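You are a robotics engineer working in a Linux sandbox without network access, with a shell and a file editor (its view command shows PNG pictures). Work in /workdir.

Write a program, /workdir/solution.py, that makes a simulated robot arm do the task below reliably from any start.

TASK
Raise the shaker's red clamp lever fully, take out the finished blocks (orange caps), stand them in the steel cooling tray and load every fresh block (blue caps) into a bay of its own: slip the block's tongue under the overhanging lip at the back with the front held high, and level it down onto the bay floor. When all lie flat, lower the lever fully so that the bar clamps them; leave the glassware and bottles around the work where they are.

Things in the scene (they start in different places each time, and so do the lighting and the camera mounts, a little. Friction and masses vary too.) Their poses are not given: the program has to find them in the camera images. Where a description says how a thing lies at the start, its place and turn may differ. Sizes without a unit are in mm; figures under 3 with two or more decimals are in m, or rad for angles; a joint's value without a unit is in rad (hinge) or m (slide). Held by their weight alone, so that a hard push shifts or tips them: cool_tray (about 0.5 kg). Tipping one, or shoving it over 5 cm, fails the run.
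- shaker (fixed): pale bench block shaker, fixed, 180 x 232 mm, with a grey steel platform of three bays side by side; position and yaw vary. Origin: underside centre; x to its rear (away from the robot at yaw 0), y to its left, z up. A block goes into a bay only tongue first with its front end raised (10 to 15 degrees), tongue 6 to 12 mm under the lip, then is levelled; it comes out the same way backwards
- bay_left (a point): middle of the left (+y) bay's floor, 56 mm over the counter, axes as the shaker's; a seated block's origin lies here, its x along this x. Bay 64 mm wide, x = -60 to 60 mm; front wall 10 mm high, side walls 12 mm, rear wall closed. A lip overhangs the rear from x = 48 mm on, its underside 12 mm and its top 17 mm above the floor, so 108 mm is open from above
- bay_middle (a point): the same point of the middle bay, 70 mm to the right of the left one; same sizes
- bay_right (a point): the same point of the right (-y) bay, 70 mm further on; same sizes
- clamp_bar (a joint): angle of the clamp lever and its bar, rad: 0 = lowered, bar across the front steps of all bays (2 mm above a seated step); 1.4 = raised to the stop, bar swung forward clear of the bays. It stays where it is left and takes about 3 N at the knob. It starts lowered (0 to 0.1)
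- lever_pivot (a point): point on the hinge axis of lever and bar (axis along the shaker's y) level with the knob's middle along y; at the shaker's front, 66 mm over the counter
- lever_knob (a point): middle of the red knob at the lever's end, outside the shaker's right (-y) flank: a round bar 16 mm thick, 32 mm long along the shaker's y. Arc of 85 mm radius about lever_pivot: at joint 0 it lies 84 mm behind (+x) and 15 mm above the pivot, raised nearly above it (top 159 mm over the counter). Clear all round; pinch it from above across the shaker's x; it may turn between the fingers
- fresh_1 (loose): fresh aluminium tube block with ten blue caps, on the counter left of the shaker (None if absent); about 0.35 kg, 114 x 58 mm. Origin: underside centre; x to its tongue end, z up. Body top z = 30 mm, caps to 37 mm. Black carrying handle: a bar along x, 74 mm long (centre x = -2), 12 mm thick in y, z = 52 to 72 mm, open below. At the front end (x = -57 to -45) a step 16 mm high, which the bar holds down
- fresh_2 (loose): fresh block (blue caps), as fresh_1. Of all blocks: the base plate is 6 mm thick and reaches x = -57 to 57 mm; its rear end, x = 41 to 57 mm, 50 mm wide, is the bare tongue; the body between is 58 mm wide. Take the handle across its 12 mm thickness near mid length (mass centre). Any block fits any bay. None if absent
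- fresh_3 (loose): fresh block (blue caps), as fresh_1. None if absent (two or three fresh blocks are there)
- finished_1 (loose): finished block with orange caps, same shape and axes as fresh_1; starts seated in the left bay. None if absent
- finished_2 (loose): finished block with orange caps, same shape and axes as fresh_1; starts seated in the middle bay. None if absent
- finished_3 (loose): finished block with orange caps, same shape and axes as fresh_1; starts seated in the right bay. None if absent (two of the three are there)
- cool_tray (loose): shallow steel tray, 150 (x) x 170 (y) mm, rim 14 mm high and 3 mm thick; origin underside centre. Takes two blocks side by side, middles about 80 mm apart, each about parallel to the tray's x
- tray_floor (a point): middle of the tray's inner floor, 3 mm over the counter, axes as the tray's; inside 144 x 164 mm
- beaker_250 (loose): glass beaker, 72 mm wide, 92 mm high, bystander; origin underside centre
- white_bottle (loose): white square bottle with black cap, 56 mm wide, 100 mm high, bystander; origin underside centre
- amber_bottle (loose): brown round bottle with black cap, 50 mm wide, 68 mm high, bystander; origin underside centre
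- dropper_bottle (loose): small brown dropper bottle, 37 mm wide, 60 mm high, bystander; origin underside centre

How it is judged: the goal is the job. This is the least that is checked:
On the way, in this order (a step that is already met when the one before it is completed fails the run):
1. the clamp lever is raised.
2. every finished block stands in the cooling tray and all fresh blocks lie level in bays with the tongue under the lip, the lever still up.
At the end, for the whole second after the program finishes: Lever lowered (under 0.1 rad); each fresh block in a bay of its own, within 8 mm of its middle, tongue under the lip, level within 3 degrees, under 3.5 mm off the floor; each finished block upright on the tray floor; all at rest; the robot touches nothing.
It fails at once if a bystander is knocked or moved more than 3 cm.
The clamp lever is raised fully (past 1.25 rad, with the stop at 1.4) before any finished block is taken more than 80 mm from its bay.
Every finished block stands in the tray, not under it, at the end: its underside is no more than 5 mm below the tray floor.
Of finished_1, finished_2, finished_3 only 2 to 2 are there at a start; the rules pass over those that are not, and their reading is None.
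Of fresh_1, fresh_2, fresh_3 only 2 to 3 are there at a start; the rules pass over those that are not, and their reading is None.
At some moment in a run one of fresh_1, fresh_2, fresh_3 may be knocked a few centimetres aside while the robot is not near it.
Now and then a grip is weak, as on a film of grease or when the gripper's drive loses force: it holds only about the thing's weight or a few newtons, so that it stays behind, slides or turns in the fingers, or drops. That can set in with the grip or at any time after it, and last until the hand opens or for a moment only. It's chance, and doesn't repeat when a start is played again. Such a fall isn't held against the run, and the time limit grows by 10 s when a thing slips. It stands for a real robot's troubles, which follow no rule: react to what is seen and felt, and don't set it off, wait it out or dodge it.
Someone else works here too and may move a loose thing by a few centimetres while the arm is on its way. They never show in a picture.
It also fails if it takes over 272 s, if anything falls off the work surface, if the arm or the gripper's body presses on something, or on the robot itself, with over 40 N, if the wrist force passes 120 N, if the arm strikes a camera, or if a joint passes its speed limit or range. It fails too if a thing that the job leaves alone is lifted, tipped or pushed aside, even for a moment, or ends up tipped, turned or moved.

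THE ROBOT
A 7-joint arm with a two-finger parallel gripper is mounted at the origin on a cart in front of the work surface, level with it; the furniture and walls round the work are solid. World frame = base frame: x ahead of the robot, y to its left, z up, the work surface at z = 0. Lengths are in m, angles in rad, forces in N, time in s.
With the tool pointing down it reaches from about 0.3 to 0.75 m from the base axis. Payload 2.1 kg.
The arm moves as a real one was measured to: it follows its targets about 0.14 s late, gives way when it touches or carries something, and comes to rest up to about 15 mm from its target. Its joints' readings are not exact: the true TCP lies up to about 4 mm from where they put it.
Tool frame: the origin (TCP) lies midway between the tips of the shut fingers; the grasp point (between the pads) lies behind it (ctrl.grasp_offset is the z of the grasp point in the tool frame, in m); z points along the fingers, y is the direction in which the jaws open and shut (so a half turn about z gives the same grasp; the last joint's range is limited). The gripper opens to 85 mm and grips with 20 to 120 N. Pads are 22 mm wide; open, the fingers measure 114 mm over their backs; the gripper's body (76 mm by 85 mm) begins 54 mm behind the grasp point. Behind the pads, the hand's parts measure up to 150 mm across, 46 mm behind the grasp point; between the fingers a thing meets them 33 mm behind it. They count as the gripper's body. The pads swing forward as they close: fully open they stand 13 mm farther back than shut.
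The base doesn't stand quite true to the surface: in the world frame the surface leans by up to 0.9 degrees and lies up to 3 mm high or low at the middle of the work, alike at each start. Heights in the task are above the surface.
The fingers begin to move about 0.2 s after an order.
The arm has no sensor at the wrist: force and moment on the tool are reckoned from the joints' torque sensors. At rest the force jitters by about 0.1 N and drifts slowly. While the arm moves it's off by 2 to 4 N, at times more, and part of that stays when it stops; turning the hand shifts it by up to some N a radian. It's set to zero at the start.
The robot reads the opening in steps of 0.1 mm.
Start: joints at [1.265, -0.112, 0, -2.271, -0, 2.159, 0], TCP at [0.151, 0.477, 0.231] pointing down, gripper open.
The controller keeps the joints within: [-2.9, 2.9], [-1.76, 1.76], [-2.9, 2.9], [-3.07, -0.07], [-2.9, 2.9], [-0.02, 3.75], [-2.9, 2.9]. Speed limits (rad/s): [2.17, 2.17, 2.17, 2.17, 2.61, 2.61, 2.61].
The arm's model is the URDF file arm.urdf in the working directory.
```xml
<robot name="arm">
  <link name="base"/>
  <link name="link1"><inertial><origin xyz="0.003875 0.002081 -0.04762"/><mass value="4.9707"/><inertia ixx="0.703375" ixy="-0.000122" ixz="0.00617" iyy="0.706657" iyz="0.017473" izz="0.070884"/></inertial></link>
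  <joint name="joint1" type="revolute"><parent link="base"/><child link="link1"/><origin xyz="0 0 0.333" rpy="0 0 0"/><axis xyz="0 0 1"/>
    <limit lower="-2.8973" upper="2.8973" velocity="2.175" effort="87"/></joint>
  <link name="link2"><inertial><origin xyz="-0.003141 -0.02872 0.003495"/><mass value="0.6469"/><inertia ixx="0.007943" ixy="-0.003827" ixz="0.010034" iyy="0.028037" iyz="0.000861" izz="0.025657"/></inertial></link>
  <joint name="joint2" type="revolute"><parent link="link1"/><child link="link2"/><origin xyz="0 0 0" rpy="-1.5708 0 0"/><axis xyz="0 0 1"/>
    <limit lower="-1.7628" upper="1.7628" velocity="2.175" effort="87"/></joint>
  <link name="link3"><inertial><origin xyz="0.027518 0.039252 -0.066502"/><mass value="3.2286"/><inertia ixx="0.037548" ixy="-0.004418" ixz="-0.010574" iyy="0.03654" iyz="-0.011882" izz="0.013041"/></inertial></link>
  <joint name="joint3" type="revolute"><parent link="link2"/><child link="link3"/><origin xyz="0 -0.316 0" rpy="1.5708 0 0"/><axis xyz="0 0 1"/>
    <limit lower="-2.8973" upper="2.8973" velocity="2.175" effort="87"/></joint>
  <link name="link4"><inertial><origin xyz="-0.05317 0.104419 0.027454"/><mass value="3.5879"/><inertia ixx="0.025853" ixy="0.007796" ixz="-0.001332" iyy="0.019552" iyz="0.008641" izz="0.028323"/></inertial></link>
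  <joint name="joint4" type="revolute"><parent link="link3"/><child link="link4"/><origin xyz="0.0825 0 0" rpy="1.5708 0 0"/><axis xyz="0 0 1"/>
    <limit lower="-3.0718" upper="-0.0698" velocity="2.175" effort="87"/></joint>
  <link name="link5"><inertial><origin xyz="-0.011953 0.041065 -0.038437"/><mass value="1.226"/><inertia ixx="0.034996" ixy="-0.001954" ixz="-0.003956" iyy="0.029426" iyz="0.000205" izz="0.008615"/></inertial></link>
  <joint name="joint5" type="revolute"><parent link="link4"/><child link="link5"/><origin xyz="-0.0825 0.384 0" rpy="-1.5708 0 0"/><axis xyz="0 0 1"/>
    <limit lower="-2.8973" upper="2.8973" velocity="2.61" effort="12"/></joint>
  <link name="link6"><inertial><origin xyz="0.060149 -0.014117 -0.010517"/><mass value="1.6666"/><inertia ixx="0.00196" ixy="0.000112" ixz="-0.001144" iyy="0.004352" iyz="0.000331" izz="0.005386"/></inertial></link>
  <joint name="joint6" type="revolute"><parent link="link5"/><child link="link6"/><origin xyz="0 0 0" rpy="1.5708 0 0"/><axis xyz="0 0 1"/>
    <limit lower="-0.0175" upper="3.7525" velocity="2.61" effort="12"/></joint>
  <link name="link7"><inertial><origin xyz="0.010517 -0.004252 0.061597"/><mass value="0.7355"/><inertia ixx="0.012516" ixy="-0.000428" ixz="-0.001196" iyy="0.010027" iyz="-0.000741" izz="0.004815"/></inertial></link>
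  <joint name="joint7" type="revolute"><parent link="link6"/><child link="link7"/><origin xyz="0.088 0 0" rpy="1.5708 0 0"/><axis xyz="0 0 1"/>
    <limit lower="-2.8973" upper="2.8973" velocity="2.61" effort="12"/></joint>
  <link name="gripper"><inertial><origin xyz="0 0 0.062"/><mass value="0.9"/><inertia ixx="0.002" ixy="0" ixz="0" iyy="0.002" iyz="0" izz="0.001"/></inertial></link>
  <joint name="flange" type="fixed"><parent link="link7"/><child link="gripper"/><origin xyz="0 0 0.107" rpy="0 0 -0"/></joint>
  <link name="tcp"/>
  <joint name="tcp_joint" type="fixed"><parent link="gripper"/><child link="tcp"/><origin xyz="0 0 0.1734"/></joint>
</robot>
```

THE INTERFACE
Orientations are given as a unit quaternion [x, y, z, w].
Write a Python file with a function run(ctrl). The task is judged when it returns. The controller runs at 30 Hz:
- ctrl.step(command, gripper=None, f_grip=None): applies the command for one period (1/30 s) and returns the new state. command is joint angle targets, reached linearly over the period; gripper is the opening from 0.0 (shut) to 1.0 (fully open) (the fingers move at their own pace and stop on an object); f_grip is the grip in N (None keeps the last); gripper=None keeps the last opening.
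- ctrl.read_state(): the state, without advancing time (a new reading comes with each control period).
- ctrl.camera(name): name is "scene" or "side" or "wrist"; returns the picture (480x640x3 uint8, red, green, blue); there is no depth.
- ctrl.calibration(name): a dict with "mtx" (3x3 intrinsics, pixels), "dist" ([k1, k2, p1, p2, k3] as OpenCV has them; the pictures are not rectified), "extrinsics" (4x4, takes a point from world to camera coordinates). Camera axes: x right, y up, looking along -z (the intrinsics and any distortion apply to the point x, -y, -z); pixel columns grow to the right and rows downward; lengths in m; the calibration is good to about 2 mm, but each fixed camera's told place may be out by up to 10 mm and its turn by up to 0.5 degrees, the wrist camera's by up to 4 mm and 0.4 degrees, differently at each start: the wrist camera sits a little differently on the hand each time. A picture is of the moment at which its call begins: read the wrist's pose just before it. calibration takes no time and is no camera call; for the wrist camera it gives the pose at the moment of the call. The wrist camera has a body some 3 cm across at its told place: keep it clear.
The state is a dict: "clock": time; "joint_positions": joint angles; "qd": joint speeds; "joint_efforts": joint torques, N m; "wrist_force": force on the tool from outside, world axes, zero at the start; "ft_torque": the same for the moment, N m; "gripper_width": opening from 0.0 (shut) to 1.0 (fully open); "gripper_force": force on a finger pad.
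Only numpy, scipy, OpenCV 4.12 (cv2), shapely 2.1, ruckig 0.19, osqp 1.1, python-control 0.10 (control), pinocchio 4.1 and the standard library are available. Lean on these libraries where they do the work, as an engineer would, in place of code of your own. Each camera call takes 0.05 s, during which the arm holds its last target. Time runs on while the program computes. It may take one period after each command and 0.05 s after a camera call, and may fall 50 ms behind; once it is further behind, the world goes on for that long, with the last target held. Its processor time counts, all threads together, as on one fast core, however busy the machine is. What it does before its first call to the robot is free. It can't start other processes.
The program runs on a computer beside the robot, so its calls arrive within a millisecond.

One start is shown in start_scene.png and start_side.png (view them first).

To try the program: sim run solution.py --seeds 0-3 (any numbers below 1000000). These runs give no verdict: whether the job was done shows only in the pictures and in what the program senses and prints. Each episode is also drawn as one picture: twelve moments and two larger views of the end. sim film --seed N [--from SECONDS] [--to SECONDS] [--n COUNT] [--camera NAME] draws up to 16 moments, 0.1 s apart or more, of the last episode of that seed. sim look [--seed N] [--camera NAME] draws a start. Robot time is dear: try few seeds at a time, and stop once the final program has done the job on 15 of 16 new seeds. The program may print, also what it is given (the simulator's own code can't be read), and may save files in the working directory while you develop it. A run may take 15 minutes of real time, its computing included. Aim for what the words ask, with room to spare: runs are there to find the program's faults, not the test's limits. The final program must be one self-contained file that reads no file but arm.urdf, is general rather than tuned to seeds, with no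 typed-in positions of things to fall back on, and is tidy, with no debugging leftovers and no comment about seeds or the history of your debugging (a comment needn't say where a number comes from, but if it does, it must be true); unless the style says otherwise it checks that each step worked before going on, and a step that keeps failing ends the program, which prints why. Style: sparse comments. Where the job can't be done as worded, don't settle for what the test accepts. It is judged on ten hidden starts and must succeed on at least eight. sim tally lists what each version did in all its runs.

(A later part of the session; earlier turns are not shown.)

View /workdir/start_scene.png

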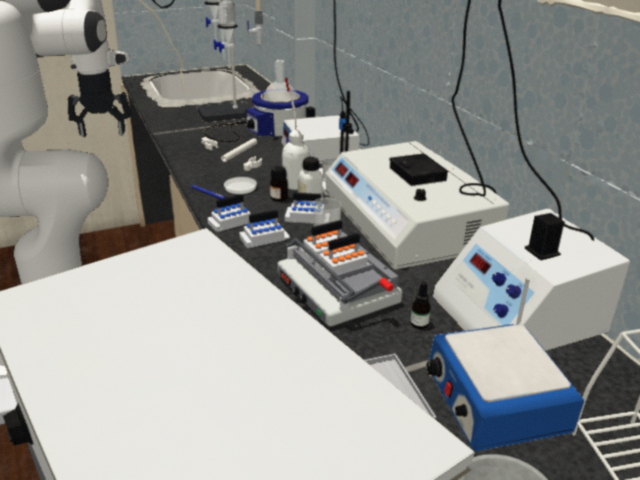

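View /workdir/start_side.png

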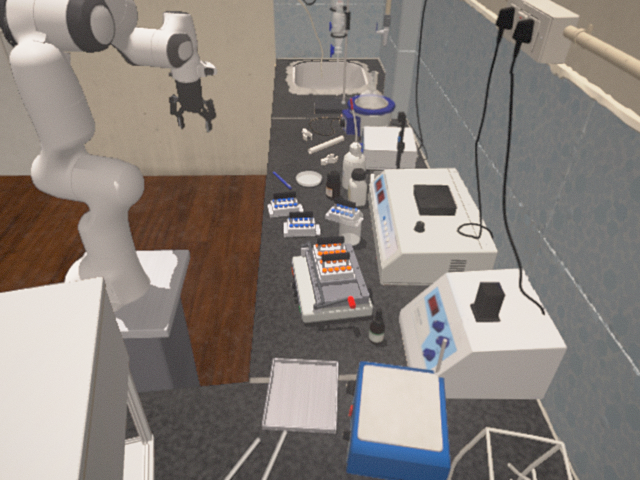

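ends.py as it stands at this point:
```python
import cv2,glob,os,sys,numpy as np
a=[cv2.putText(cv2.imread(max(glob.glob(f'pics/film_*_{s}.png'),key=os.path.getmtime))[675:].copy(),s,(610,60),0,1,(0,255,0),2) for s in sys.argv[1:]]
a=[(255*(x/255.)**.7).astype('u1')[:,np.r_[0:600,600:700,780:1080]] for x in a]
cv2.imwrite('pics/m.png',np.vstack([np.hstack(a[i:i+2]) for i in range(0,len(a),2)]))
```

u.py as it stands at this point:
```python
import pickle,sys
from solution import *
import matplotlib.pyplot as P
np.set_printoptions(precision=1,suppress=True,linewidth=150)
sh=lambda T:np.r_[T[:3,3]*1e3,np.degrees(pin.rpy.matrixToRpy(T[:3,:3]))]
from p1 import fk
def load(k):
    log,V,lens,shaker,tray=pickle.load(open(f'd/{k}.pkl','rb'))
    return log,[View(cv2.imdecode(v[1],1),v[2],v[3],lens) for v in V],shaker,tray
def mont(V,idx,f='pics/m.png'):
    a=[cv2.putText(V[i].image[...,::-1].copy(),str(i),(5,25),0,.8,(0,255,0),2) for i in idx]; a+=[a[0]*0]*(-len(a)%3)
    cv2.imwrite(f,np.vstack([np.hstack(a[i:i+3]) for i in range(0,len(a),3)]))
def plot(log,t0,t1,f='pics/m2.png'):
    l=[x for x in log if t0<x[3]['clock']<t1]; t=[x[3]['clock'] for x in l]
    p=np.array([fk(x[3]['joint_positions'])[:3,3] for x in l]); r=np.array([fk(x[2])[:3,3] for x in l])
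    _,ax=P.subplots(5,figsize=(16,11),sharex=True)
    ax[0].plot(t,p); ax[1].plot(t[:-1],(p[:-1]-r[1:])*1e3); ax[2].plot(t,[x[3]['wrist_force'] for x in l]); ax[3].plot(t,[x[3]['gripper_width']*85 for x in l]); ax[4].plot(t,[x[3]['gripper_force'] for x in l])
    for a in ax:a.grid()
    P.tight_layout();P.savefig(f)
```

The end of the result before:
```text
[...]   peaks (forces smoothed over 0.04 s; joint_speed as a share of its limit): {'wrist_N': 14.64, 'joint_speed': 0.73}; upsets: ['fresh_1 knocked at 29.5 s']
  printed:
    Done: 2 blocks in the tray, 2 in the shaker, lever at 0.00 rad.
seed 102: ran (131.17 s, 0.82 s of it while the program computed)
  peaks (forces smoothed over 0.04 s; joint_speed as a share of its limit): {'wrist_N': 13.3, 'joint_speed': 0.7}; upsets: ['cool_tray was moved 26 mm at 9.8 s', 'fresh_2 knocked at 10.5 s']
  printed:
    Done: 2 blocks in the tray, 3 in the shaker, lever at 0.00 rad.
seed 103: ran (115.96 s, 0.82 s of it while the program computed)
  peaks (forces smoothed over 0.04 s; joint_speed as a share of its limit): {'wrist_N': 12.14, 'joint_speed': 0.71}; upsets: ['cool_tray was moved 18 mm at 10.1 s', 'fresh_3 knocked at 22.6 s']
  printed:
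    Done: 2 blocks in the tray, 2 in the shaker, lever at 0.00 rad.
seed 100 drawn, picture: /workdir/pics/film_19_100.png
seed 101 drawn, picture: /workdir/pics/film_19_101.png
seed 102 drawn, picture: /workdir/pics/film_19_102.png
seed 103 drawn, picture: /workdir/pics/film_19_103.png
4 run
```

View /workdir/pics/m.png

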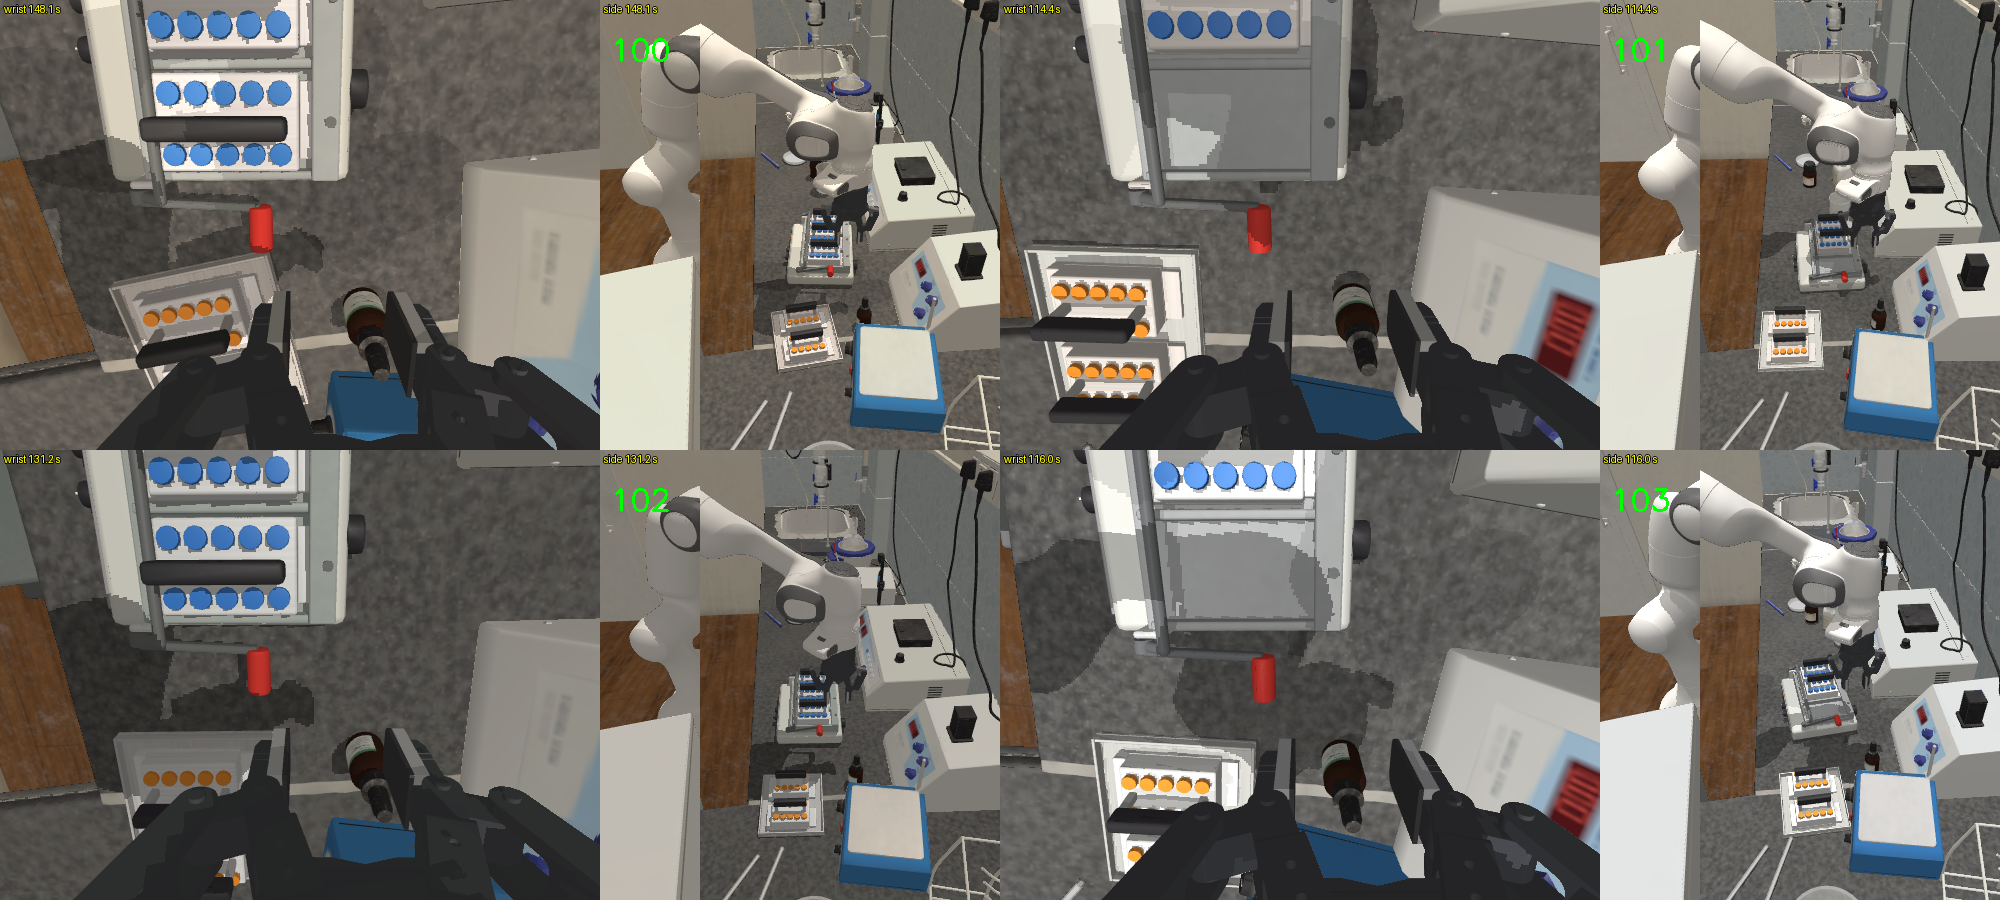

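```bash
cd /workdir; sim run solution.py --seeds 11,104,105,106; python3 ends.py 11 104 105 106
```

View /workdir/pics/m.png

```text
seed 11: ran (148.3 s, 1.57 s of it while the program computed)
  peaks (forces smoothed over 0.04 s; joint_speed as a share of its limit): {'wrist_N': 13.46, 'joint_speed': 0.7}; upsets: ['fresh_3 knocked at 23.2 s']
  printed:
    35 s, exchanging the blocks: the block slides in the fingers
    Done: 2 blocks in the tray, 3 in the shaker, lever at 0.00 rad.
seed 104: ran (126.35 s, 1.25 s of it while the program computed)
  peaks (forces smoothed over 0.04 s; joint_speed as a share of its limit): {'wrist_N': 14.45, 'joint_speed': 0.73}; upsets: ['fresh_2 knocked at 28.1 s']
  printed:
    81 s, exchanging the blocks: a block is no longer where it was seen
    Done: 2 blocks in the tray, 2 in the shaker, lever at 0.00 rad.
seed 105: ran (135.07 s, 1.42 s of it while the program computed)
  peaks (forces smoothed over 0.04 s; joint_speed as a share of its limit): {'wrist_N': 13.88, 'joint_speed': 0.73}; upsets: ['cool_tray was moved 29 mm at 12.8 s', 'fresh_2 knocked at 28.2 s']
  printed:
    70 s, exchanging the blocks: the block slides in the fingers
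    Done: 2 blocks in the tray, 2 in the shaker, lever at 0.00 rad.
seed 106: ran (149.36 s, 1.23 s of it while the program computed)
  peaks (forces smoothed over 0.04 s; joint_speed as a share of its limit): {'wrist_N': 15.59, 'joint_speed': 0.73}; upsets: ['fresh_1 knocked at 43.6 s']
  printed:
    51 s, exchanging the blocks: the block slides in the fingers
    Done: 2 blocks in the tray, 3 in the shaker, lever at 0.00 rad.
seed 11 drawn, picture: /workdir/pics/film_23_11.png
seed 104 drawn, picture: /workdir/pics/film_23_104.png
seed 105 drawn, picture: /workdir/pics/film_23_105.png
seed 106 drawn, picture: /workdir/pics/film_23_106.png
4 run
```

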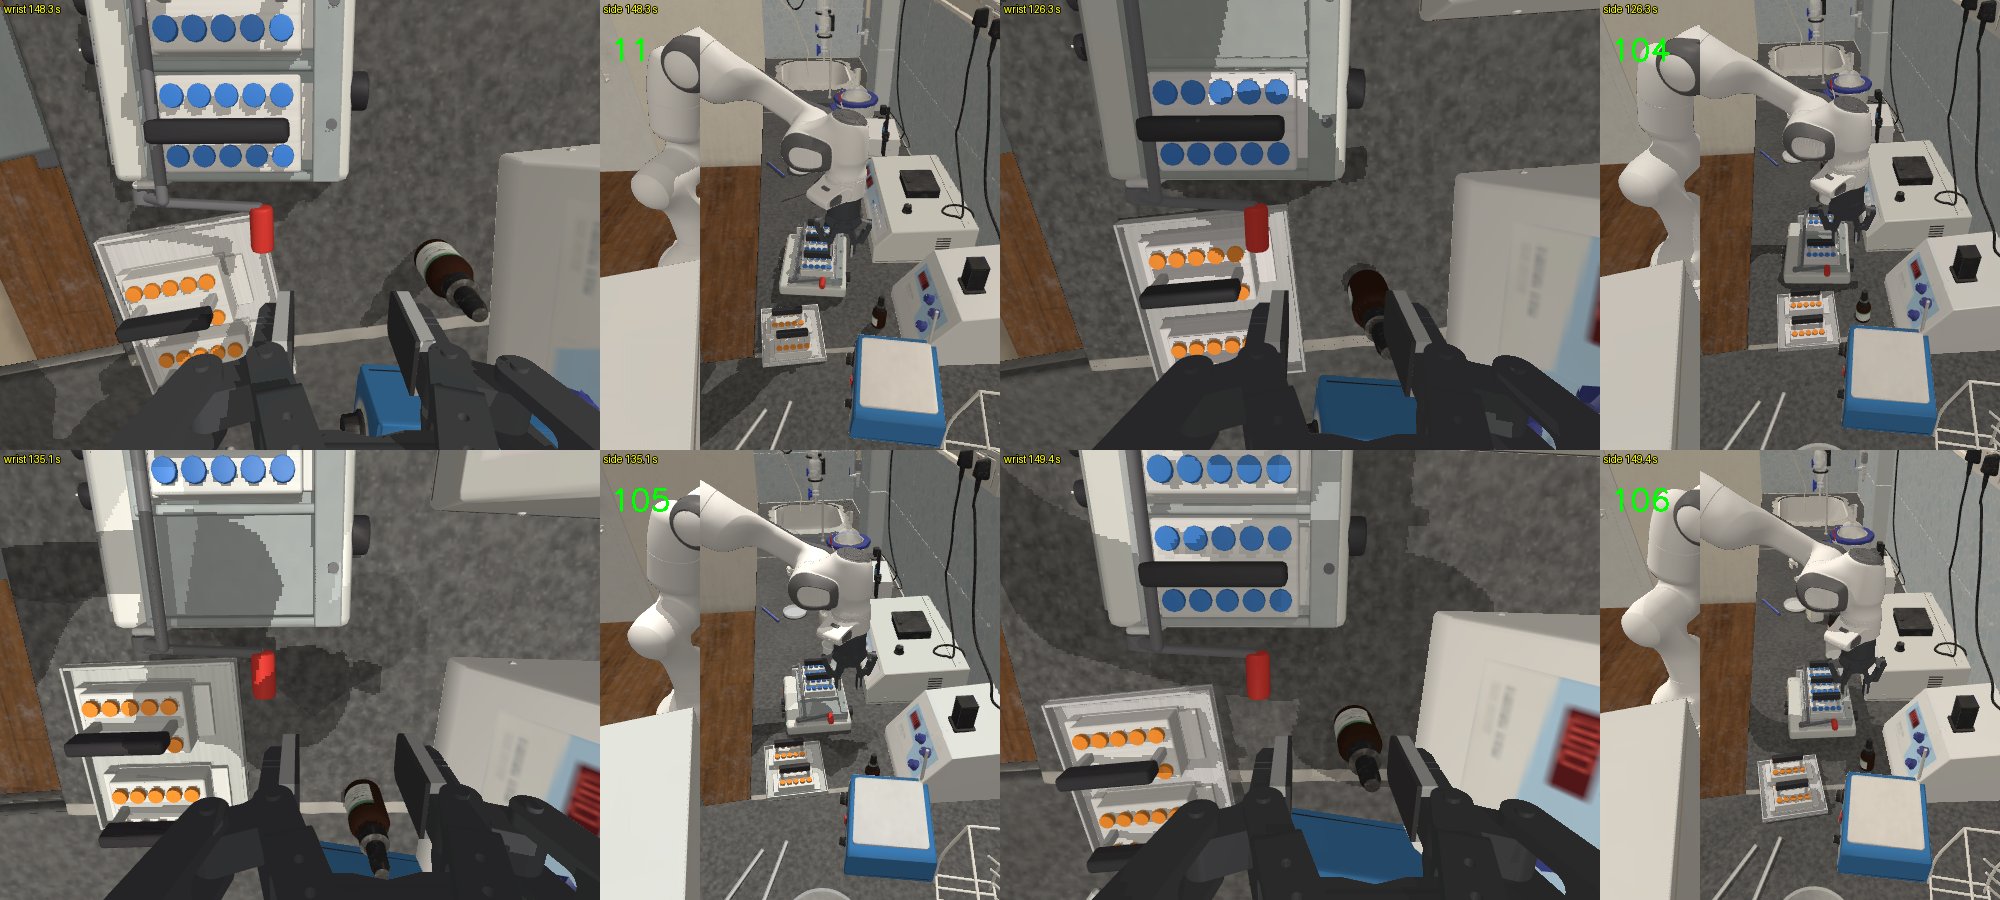

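```bash
cd /workdir; sim run solution.py --seeds 107-110; python3 ends.py 107 108 109 110
cat > starts.py <<'E'
import cv2,numpy as np,subprocess,sys
a=[]
for s in sys.argv[1:]:
    f=subprocess.check_output(['sim','look','--seed',s,'--camera','side'],text=True).split()[-1]
    a.append(cv2.putText(cv2.resize(cv2.imread(f)[130:340,230:420],None,fx=2.4,fy=2.4),s,(3,25),0,.9,(0,255,0),2))
a+=[a[0]*0]*(-len(a)%4)
cv2.imwrite('pics/m2.png',np.vstack([np.hstack(a[i:i+4]) for i in range(0,len(a),4)]))
E
python3 starts.py $(seq 100 110)
```

View /workdir/pics/m.png

View /workdir/pics/m2.png

```text
seed 107: ran (150.94 s, 1.44 s of it while the program computed)
  peaks (forces smoothed over 0.04 s; joint_speed as a share of its limit): {'wrist_N': 13.42, 'joint_speed': 0.73}; upsets: ['fresh_2 knocked at 49.7 s']
  printed:
    36 s, exchanging the blocks: the block slides in the fingers
    Done: 2 blocks in the tray, 3 in the shaker, lever at 0.00 rad.
seed 108: ran (151.22 s, 1.46 s of it while the program computed)
  peaks (forces smoothed over 0.04 s; joint_speed as a share of its limit): {'wrist_N': 12.28, 'joint_speed': 0.73}; upsets: ['cool_tray was moved 27 mm at 10.2 s', 'fresh_2 knocked at 52.2 s']
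  printed:
    102 s, exchanging the blocks: the block slides in the fingers
    Done: 2 blocks in the tray, 3 in the shaker, lever at 0.00 rad.
seed 109: ran (115.74 s, 0.76 s of it while the program computed)
  peaks (forces smoothed over 0.04 s; joint_speed as a share of its limit): {'wrist_N': 12.86, 'joint_speed': 0.73}
  printed:
    Done: 2 blocks in the tray, 2 in the shaker, lever at 0.00 rad.
seed 110: ran (149.07 s, 1.49 s of it while the program computed)
  peaks (forces smoothed over 0.04 s; joint_speed as a share of its limit): {'wrist_N': 14.28, 'joint_speed': 0.73}; upsets: ['fresh_2 knocked at 47.3 s']
  printed:
    52 s, exchanging the blocks: the block slides in the fingers
    Done: 2 blocks in the tray, 3 in the shaker, lever at 0.00 rad.
seed 107 drawn, picture: /workdir/pics/film_27_107.png
seed 108 drawn, picture: /workdir/pics/film_27_108.png
seed 109 drawn, picture: /workdir/pics/film_27_109.png
seed 110 drawn, picture: /workdir/pics/film_27_110.png
4 run
```

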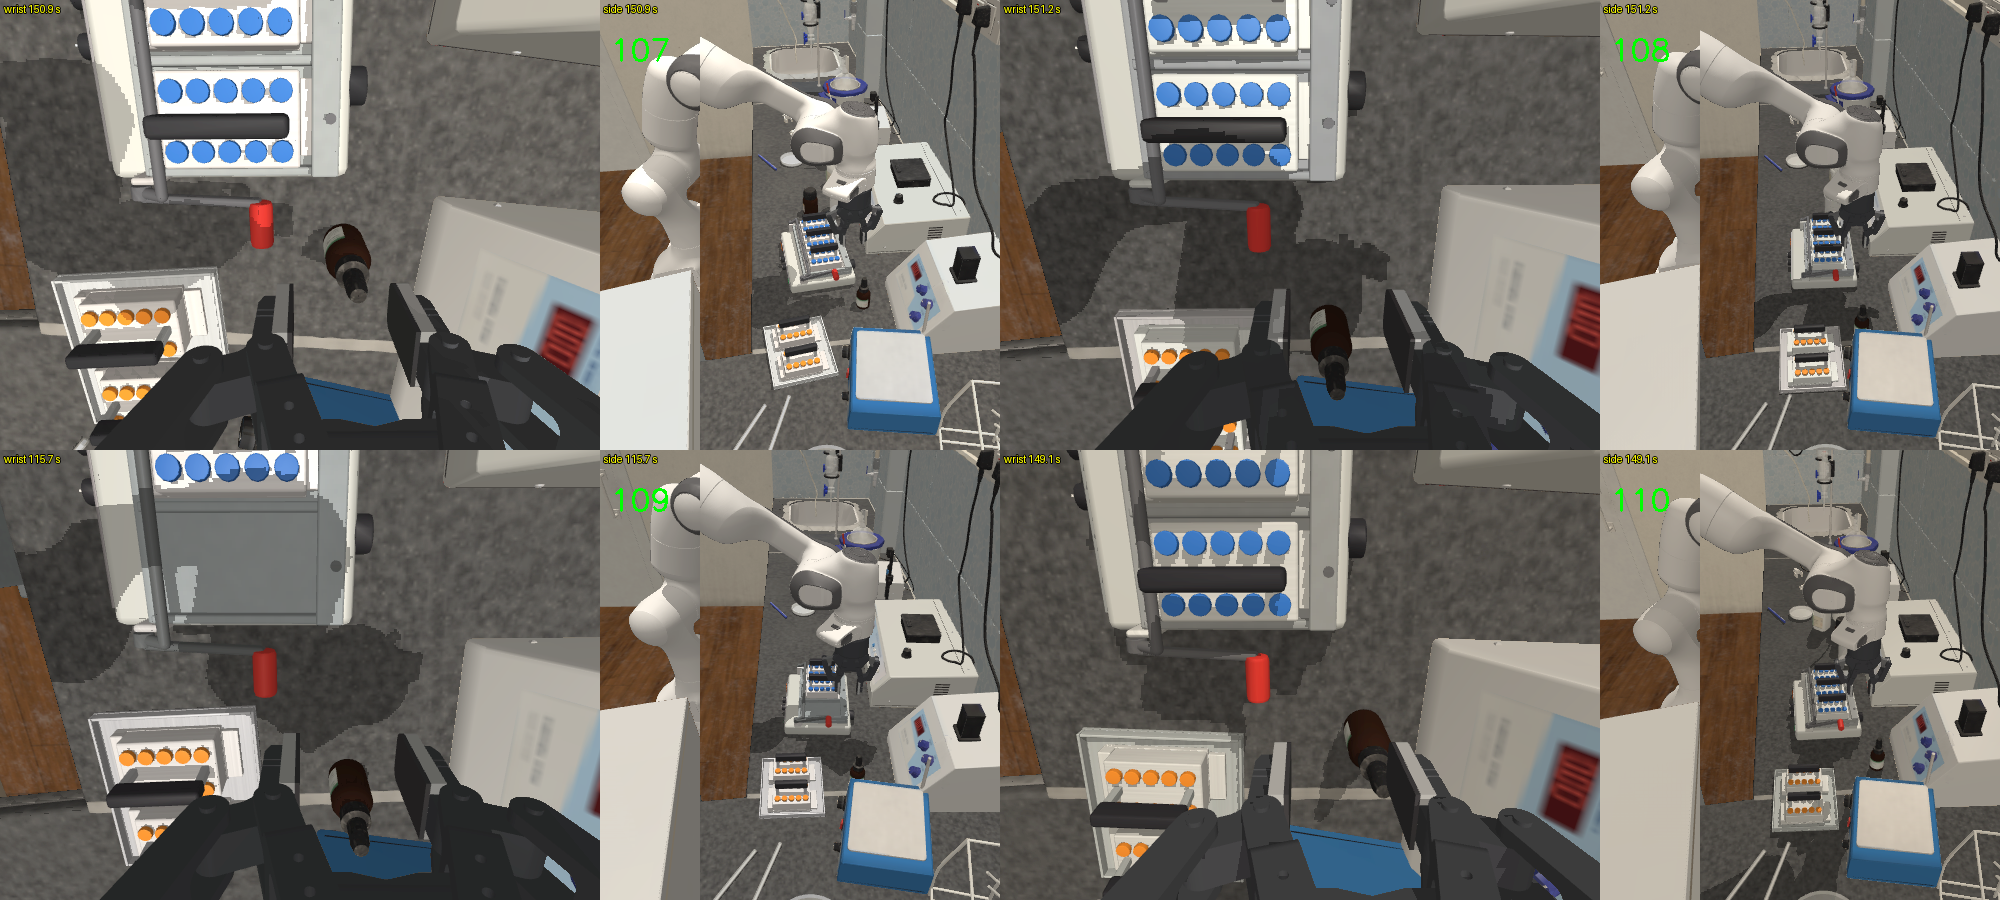

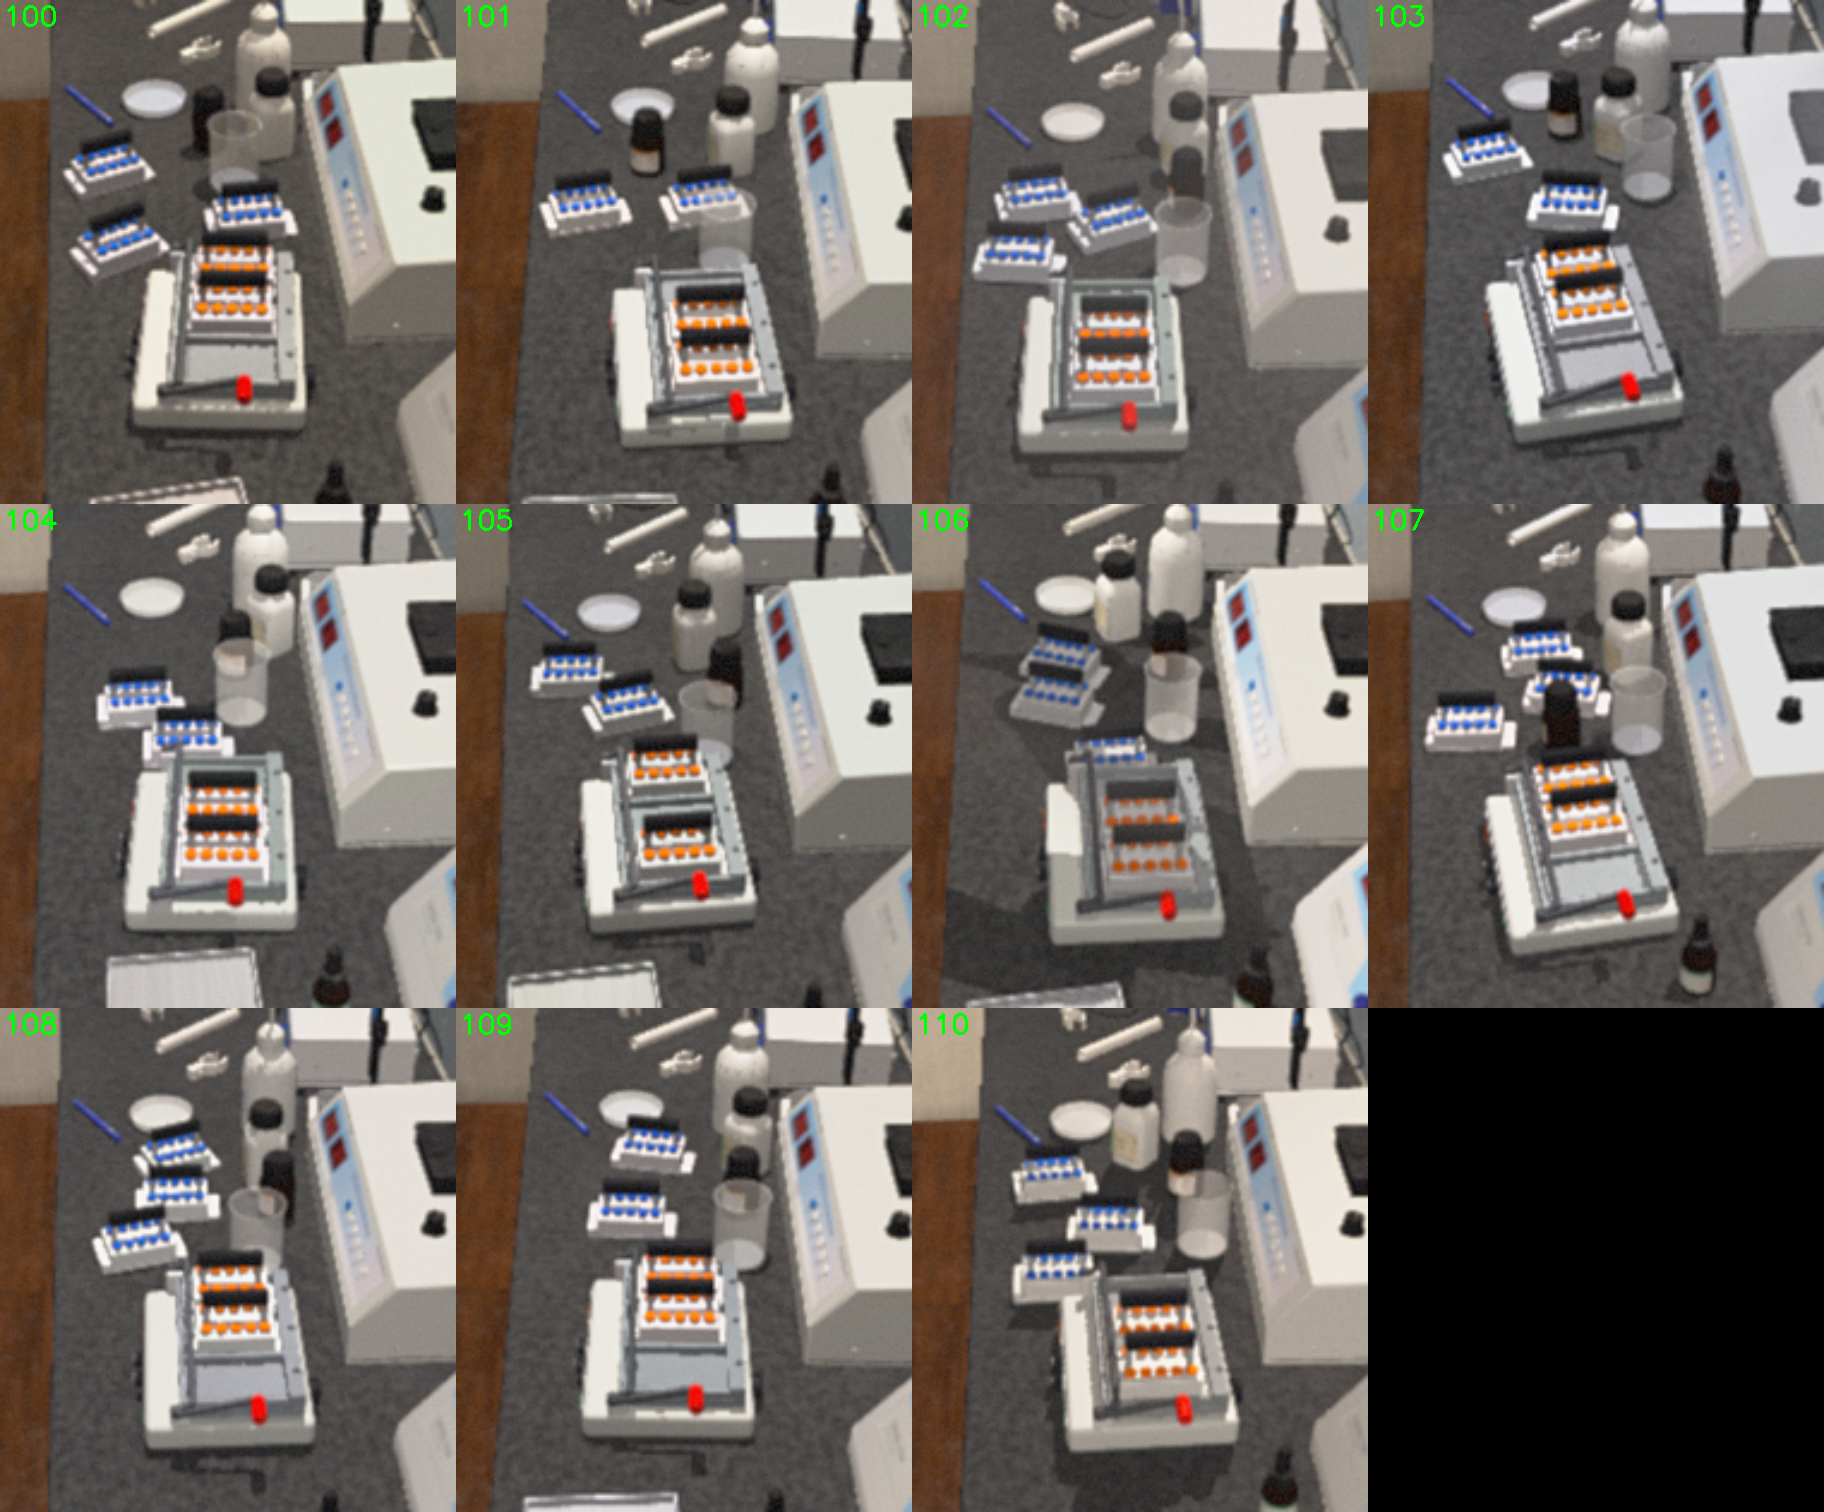

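```bash
cd /workdir; sim run solution.py --seeds 111-115; python3 ends.py 111 112 113 114 115 115; python3 starts.py $(seq 111 115); sim tally
```

View /workdir/pics/m.png

View /workdir/pics/m2.png

```text
seed 111: ran (129.26 s, 1.27 s of it while the program computed)
  peaks (forces smoothed over 0.04 s; joint_speed as a share of its limit): {'wrist_N': 14.76, 'joint_speed': 0.71}; upsets: ['fresh_1 knocked at 12.4 s']
  printed:
    Done: 2 blocks in the tray, 3 in the shaker, lever at 0.00 rad.
seed 112: ran (165.76 s, 1.88 s of it while the program computed)
  peaks (forces smoothed over 0.04 s; joint_speed as a share of its limit): {'wrist_N': 15.53, 'joint_speed': 0.72}; upsets: ['fresh_1 knocked at 52.0 s']
  printed:
    99 s, exchanging the blocks: the block slides in the fingers
    116 s, exchanging the blocks: the block slides in the fingers
    Done: 2 blocks in the tray, 3 in the shaker, lever at 0.00 rad.
seed 113: ran (133.77 s, 1.7 s of it while the program computed)
  peaks (forces smoothed over 0.04 s; joint_speed as a share of its limit): {'wrist_N': 12.6, 'joint_speed': 0.72}
  printed:
    85 s, exchanging the blocks: the block slides in the fingers
    Done: 2 blocks in the tray, 2 in the shaker, lever at 0.00 rad.
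seed 114: ran (148.43 s, 1.3 s of it while the program computed)
  peaks (forces smoothed over 0.04 s; joint_speed as a share of its limit): {'wrist_N': 11.87, 'joint_speed': 0.73}; upsets: ['fresh_1 knocked at 8.6 s']
  printed:
    35 s, exchanging the blocks: the block slides in the fingers
    Done: 2 blocks in the tray, 3 in the shaker, lever at 0.00 rad.
seed 115: ran (116.86 s, 0.74 s of it while the program computed)
  peaks (forces smoothed over 0.04 s; joint_speed as a share of its limit): {'wrist_N': 13.48, 'joint_speed': 0.73}; upsets: ['fresh_1 knocked at 33.0 s']
  printed:
    Done: 2 blocks in the tray, 2 in the shaker, lever at 0.00 rad.
seed 111 drawn, picture: /workdir/pics/film_32_111.png
seed 112 drawn, picture: /workdir/pics/film_32_112.png
seed 113 drawn, picture: /workdir/pics/film_32_113.png
seed 114 drawn, picture: /workdir/pics/film_32_114.png
seed 115 drawn, picture: /workdir/pics/film_32_115.png
5 run
version 1, p0.py: 1 runs, on seeds 0; peak wrist force 0 N, highest fall 0 mm, largest shift of a thing to be left alone 0 mm
version 2, p1.py: 1 runs, on seeds 0; peak wrist force 2 N, highest fall 0 mm, largest shift of a thing to be left alone 0 mm
version 3, dev.py: 1 runs, on seeds 0; peak wrist force 12 N, highest fall 0 mm, largest shift of a thing to be left alone 0 mm
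version 4, dev.py: 4 runs, on seeds 1-4; peak wrist force 16 N, highest fall 0 mm, largest shift of a thing to be left alone 0 mm
version 5, dev.py: 4 runs, on seeds 2,11,18-19; peak wrist force 25 N, highest fall 0 mm, largest shift of a thing to be left alone 0 mm
version 6, devdrop.py: 4 runs, on seeds 5,11-12,19; peak wrist force 25 N, highest fall 87 mm, largest shift of a thing to be left alone 77 mm
version 7, solution.py as it stands: 17 runs, on seeds 11,100-115; peak wrist force 17 N, highest fall 0 mm, largest shift of a thing to be left alone 0 mm
```

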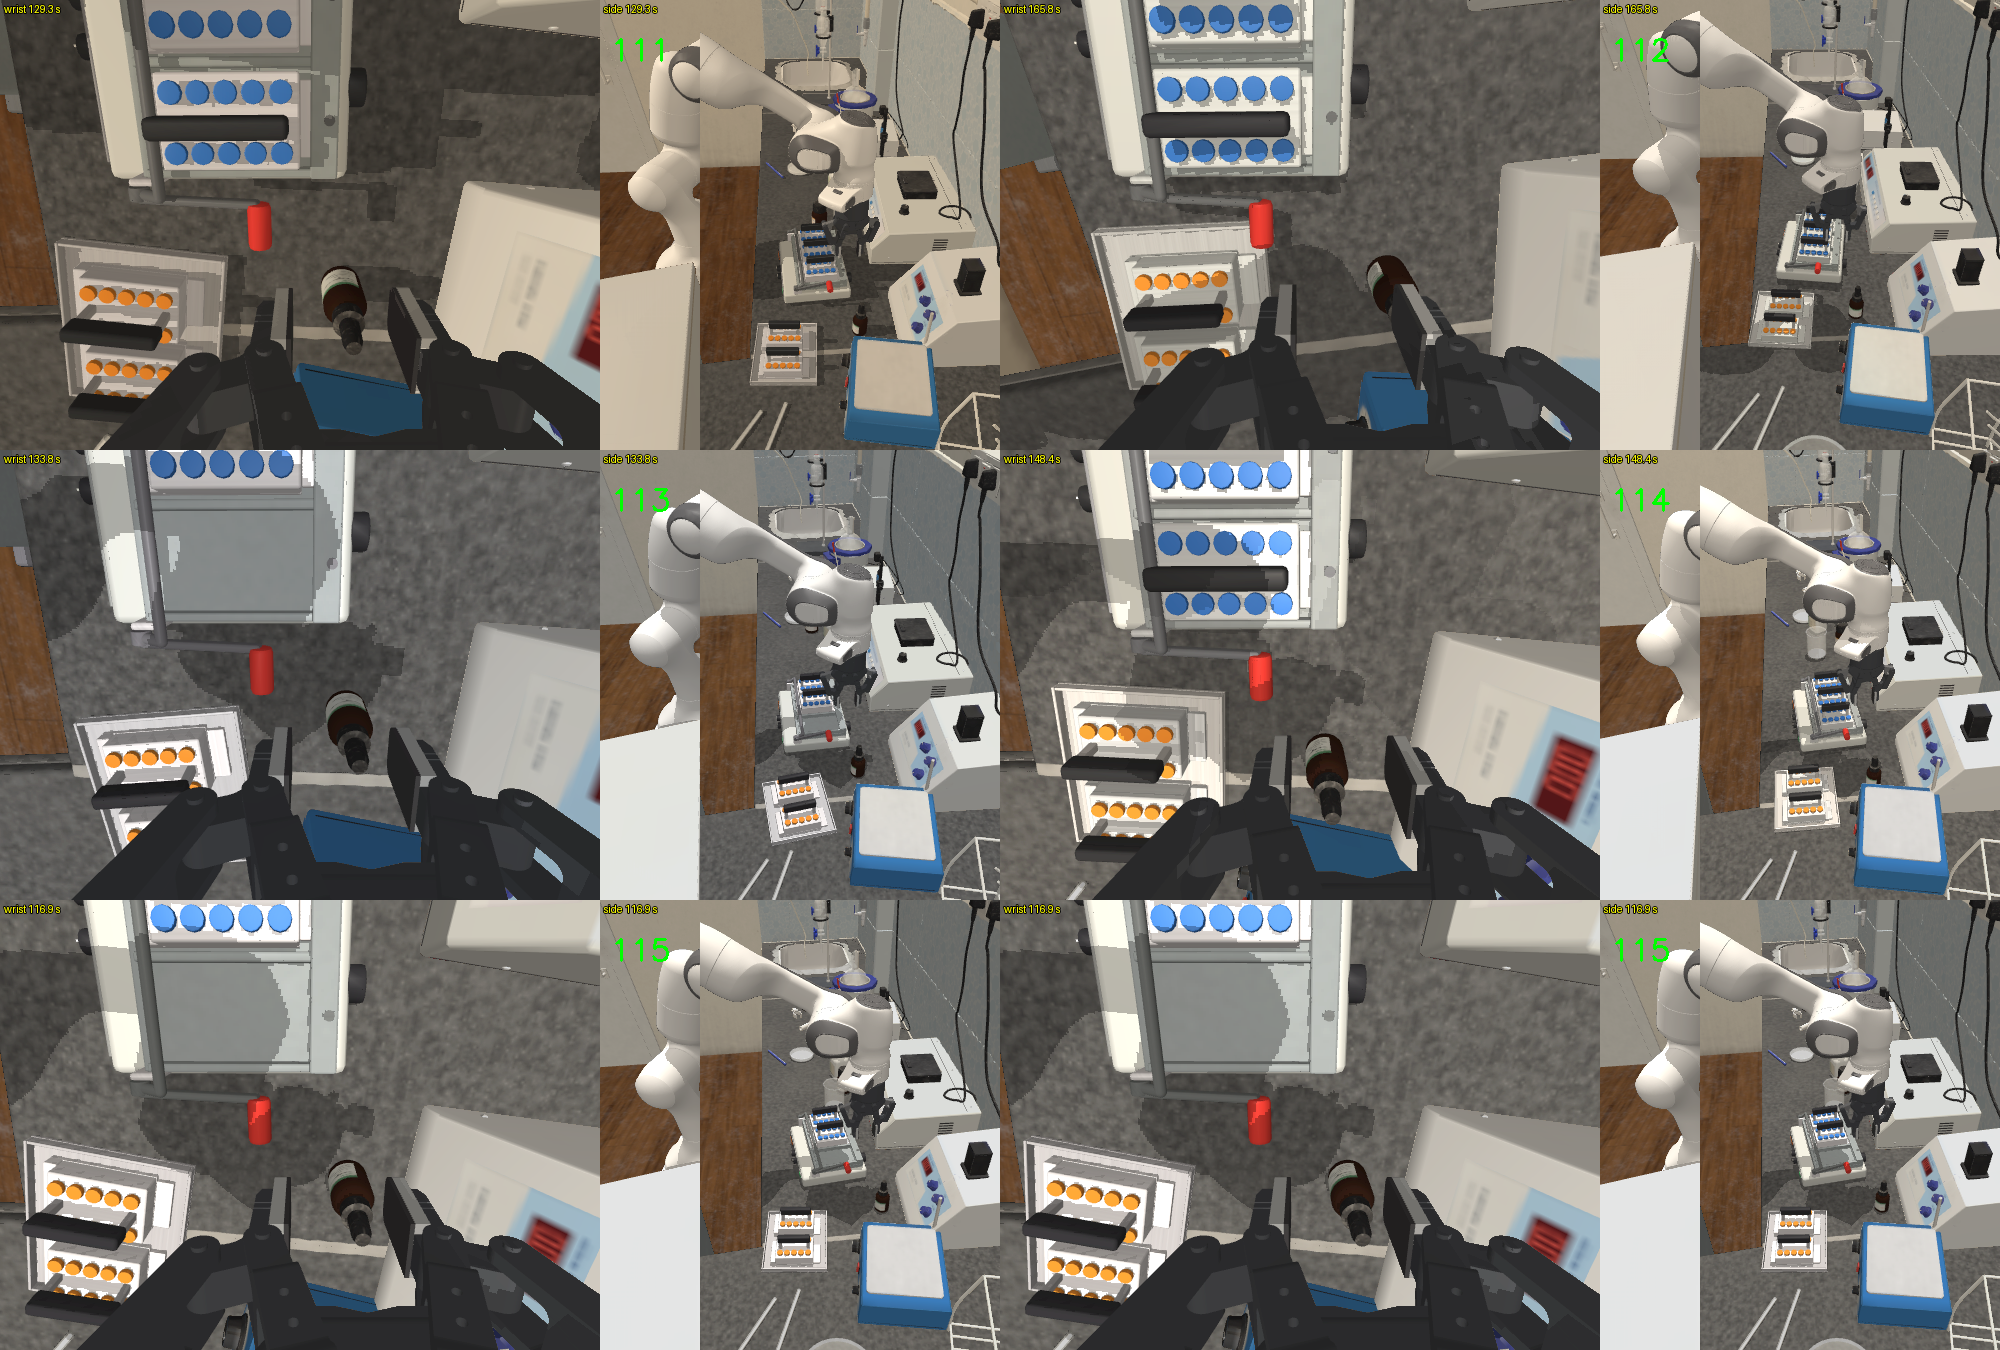

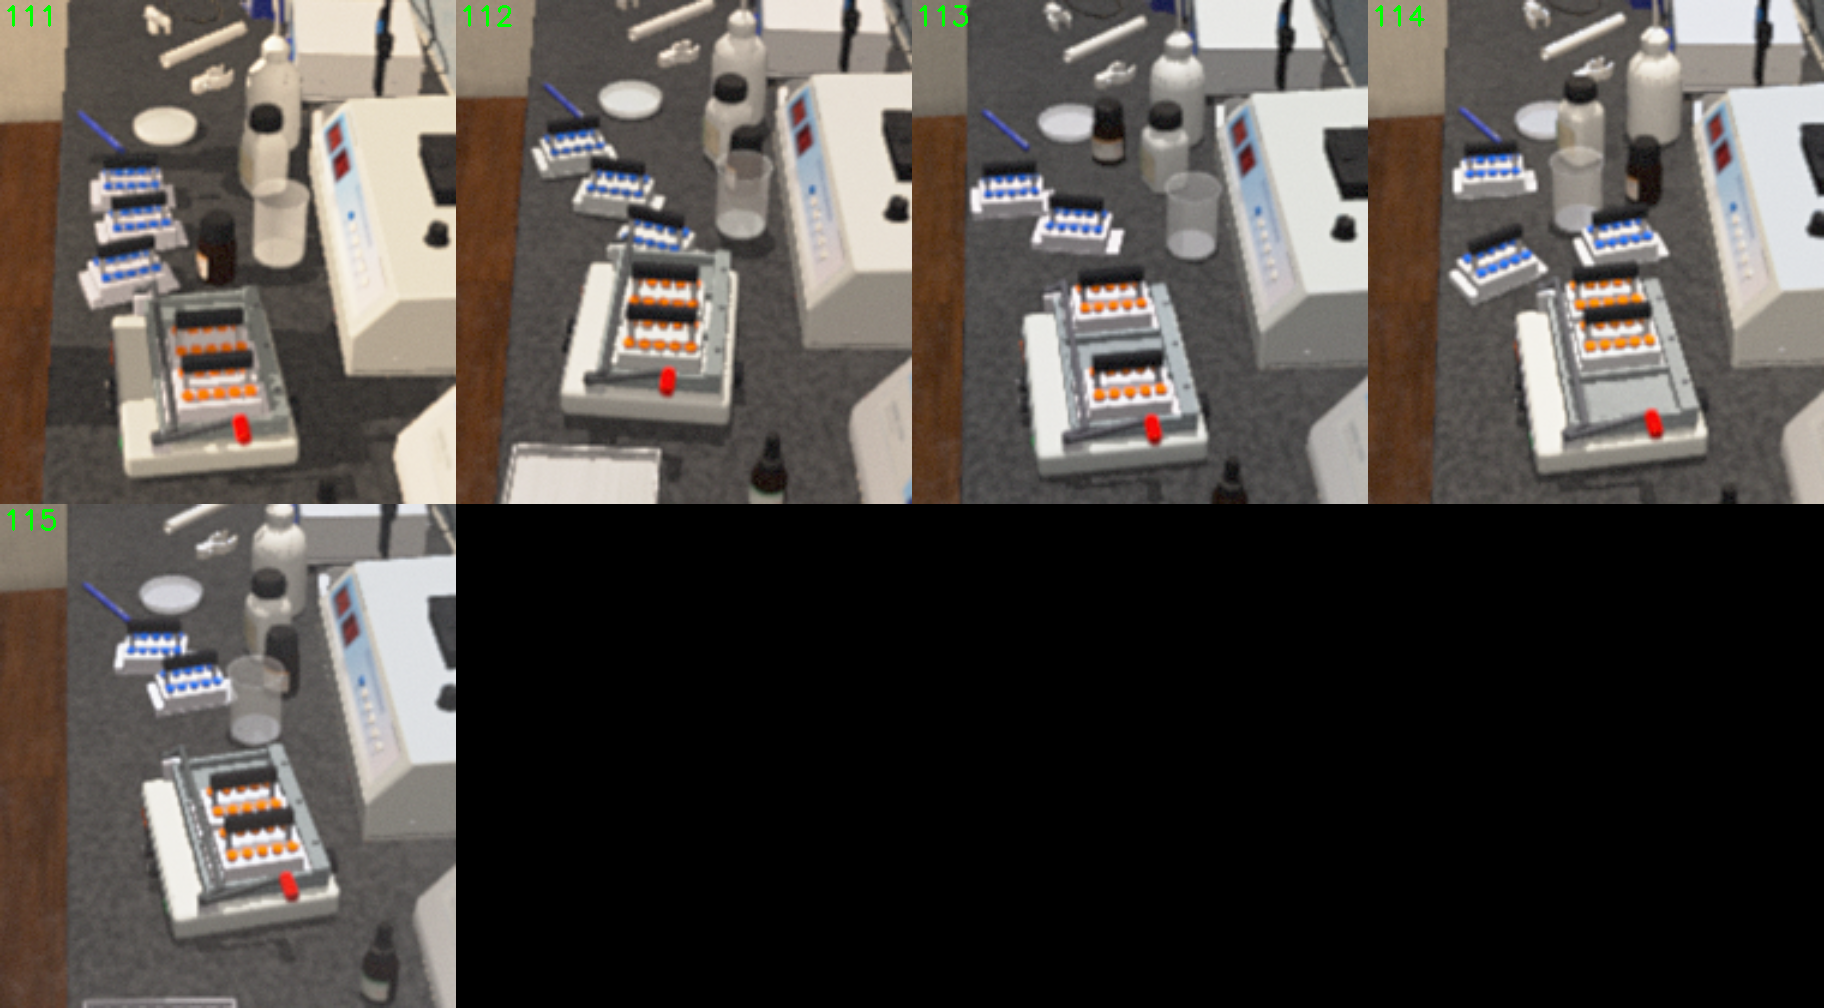

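```bash
cd /workdir; f=$(sim film --seed 5 --from 102.8 --to 105.5 --n 8 --camera wrist | awk '{print $NF}'); cp $f pics/m.png; mkdir -p dev; mv p0.py p1.py t.py tv.py tr.py idn.py geo.py off.py rec.py u.py cnt.py scr.py smu.py bias.py ends.py starts.py dev.py devdrop.py wrap.txt inj.txt d dev/; ls; grep -n '#\|open(' solution.py
```

View /workdir/pics/m.png

```text
arm.urdf
dev
pics
solution.py
start_scene.png
start_side.png
376:    # The seventh parameter is how far, in mm, the outlines bleed beyond the caps.
505:            # Seen from outside, a wall's outline is its foot instead of its top.
516:    # Closing removes the shaded inner walls, whose edges would rival the rim's.
538:    # Overlapping views of all the bench within reach, from left to right.
593:    # Finding things
613:        # Two neighbours can sit in either pair of bays: the knob shows which.
632:        # A block that moves between two pictures shows up twice, so only counts within one picture are kept.
668:    # The lever
684:        # On the way up the knob rolls towards the fingertips.
695:    # The blocks
733:        # A smear on the lens can hide the caps; the opening then still tells that the handle is there.
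844:            # The farthest bay needed comes first, so that no block is carried over another.
```

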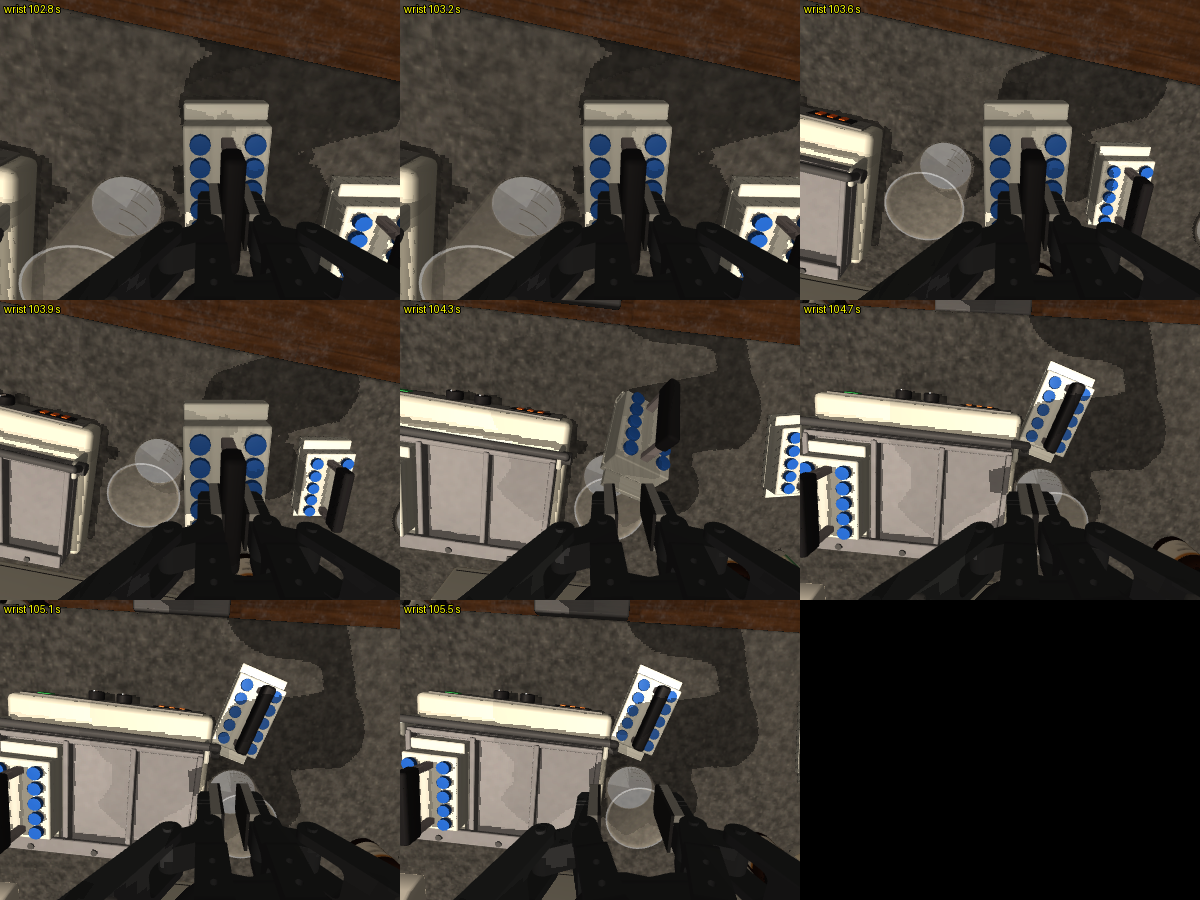

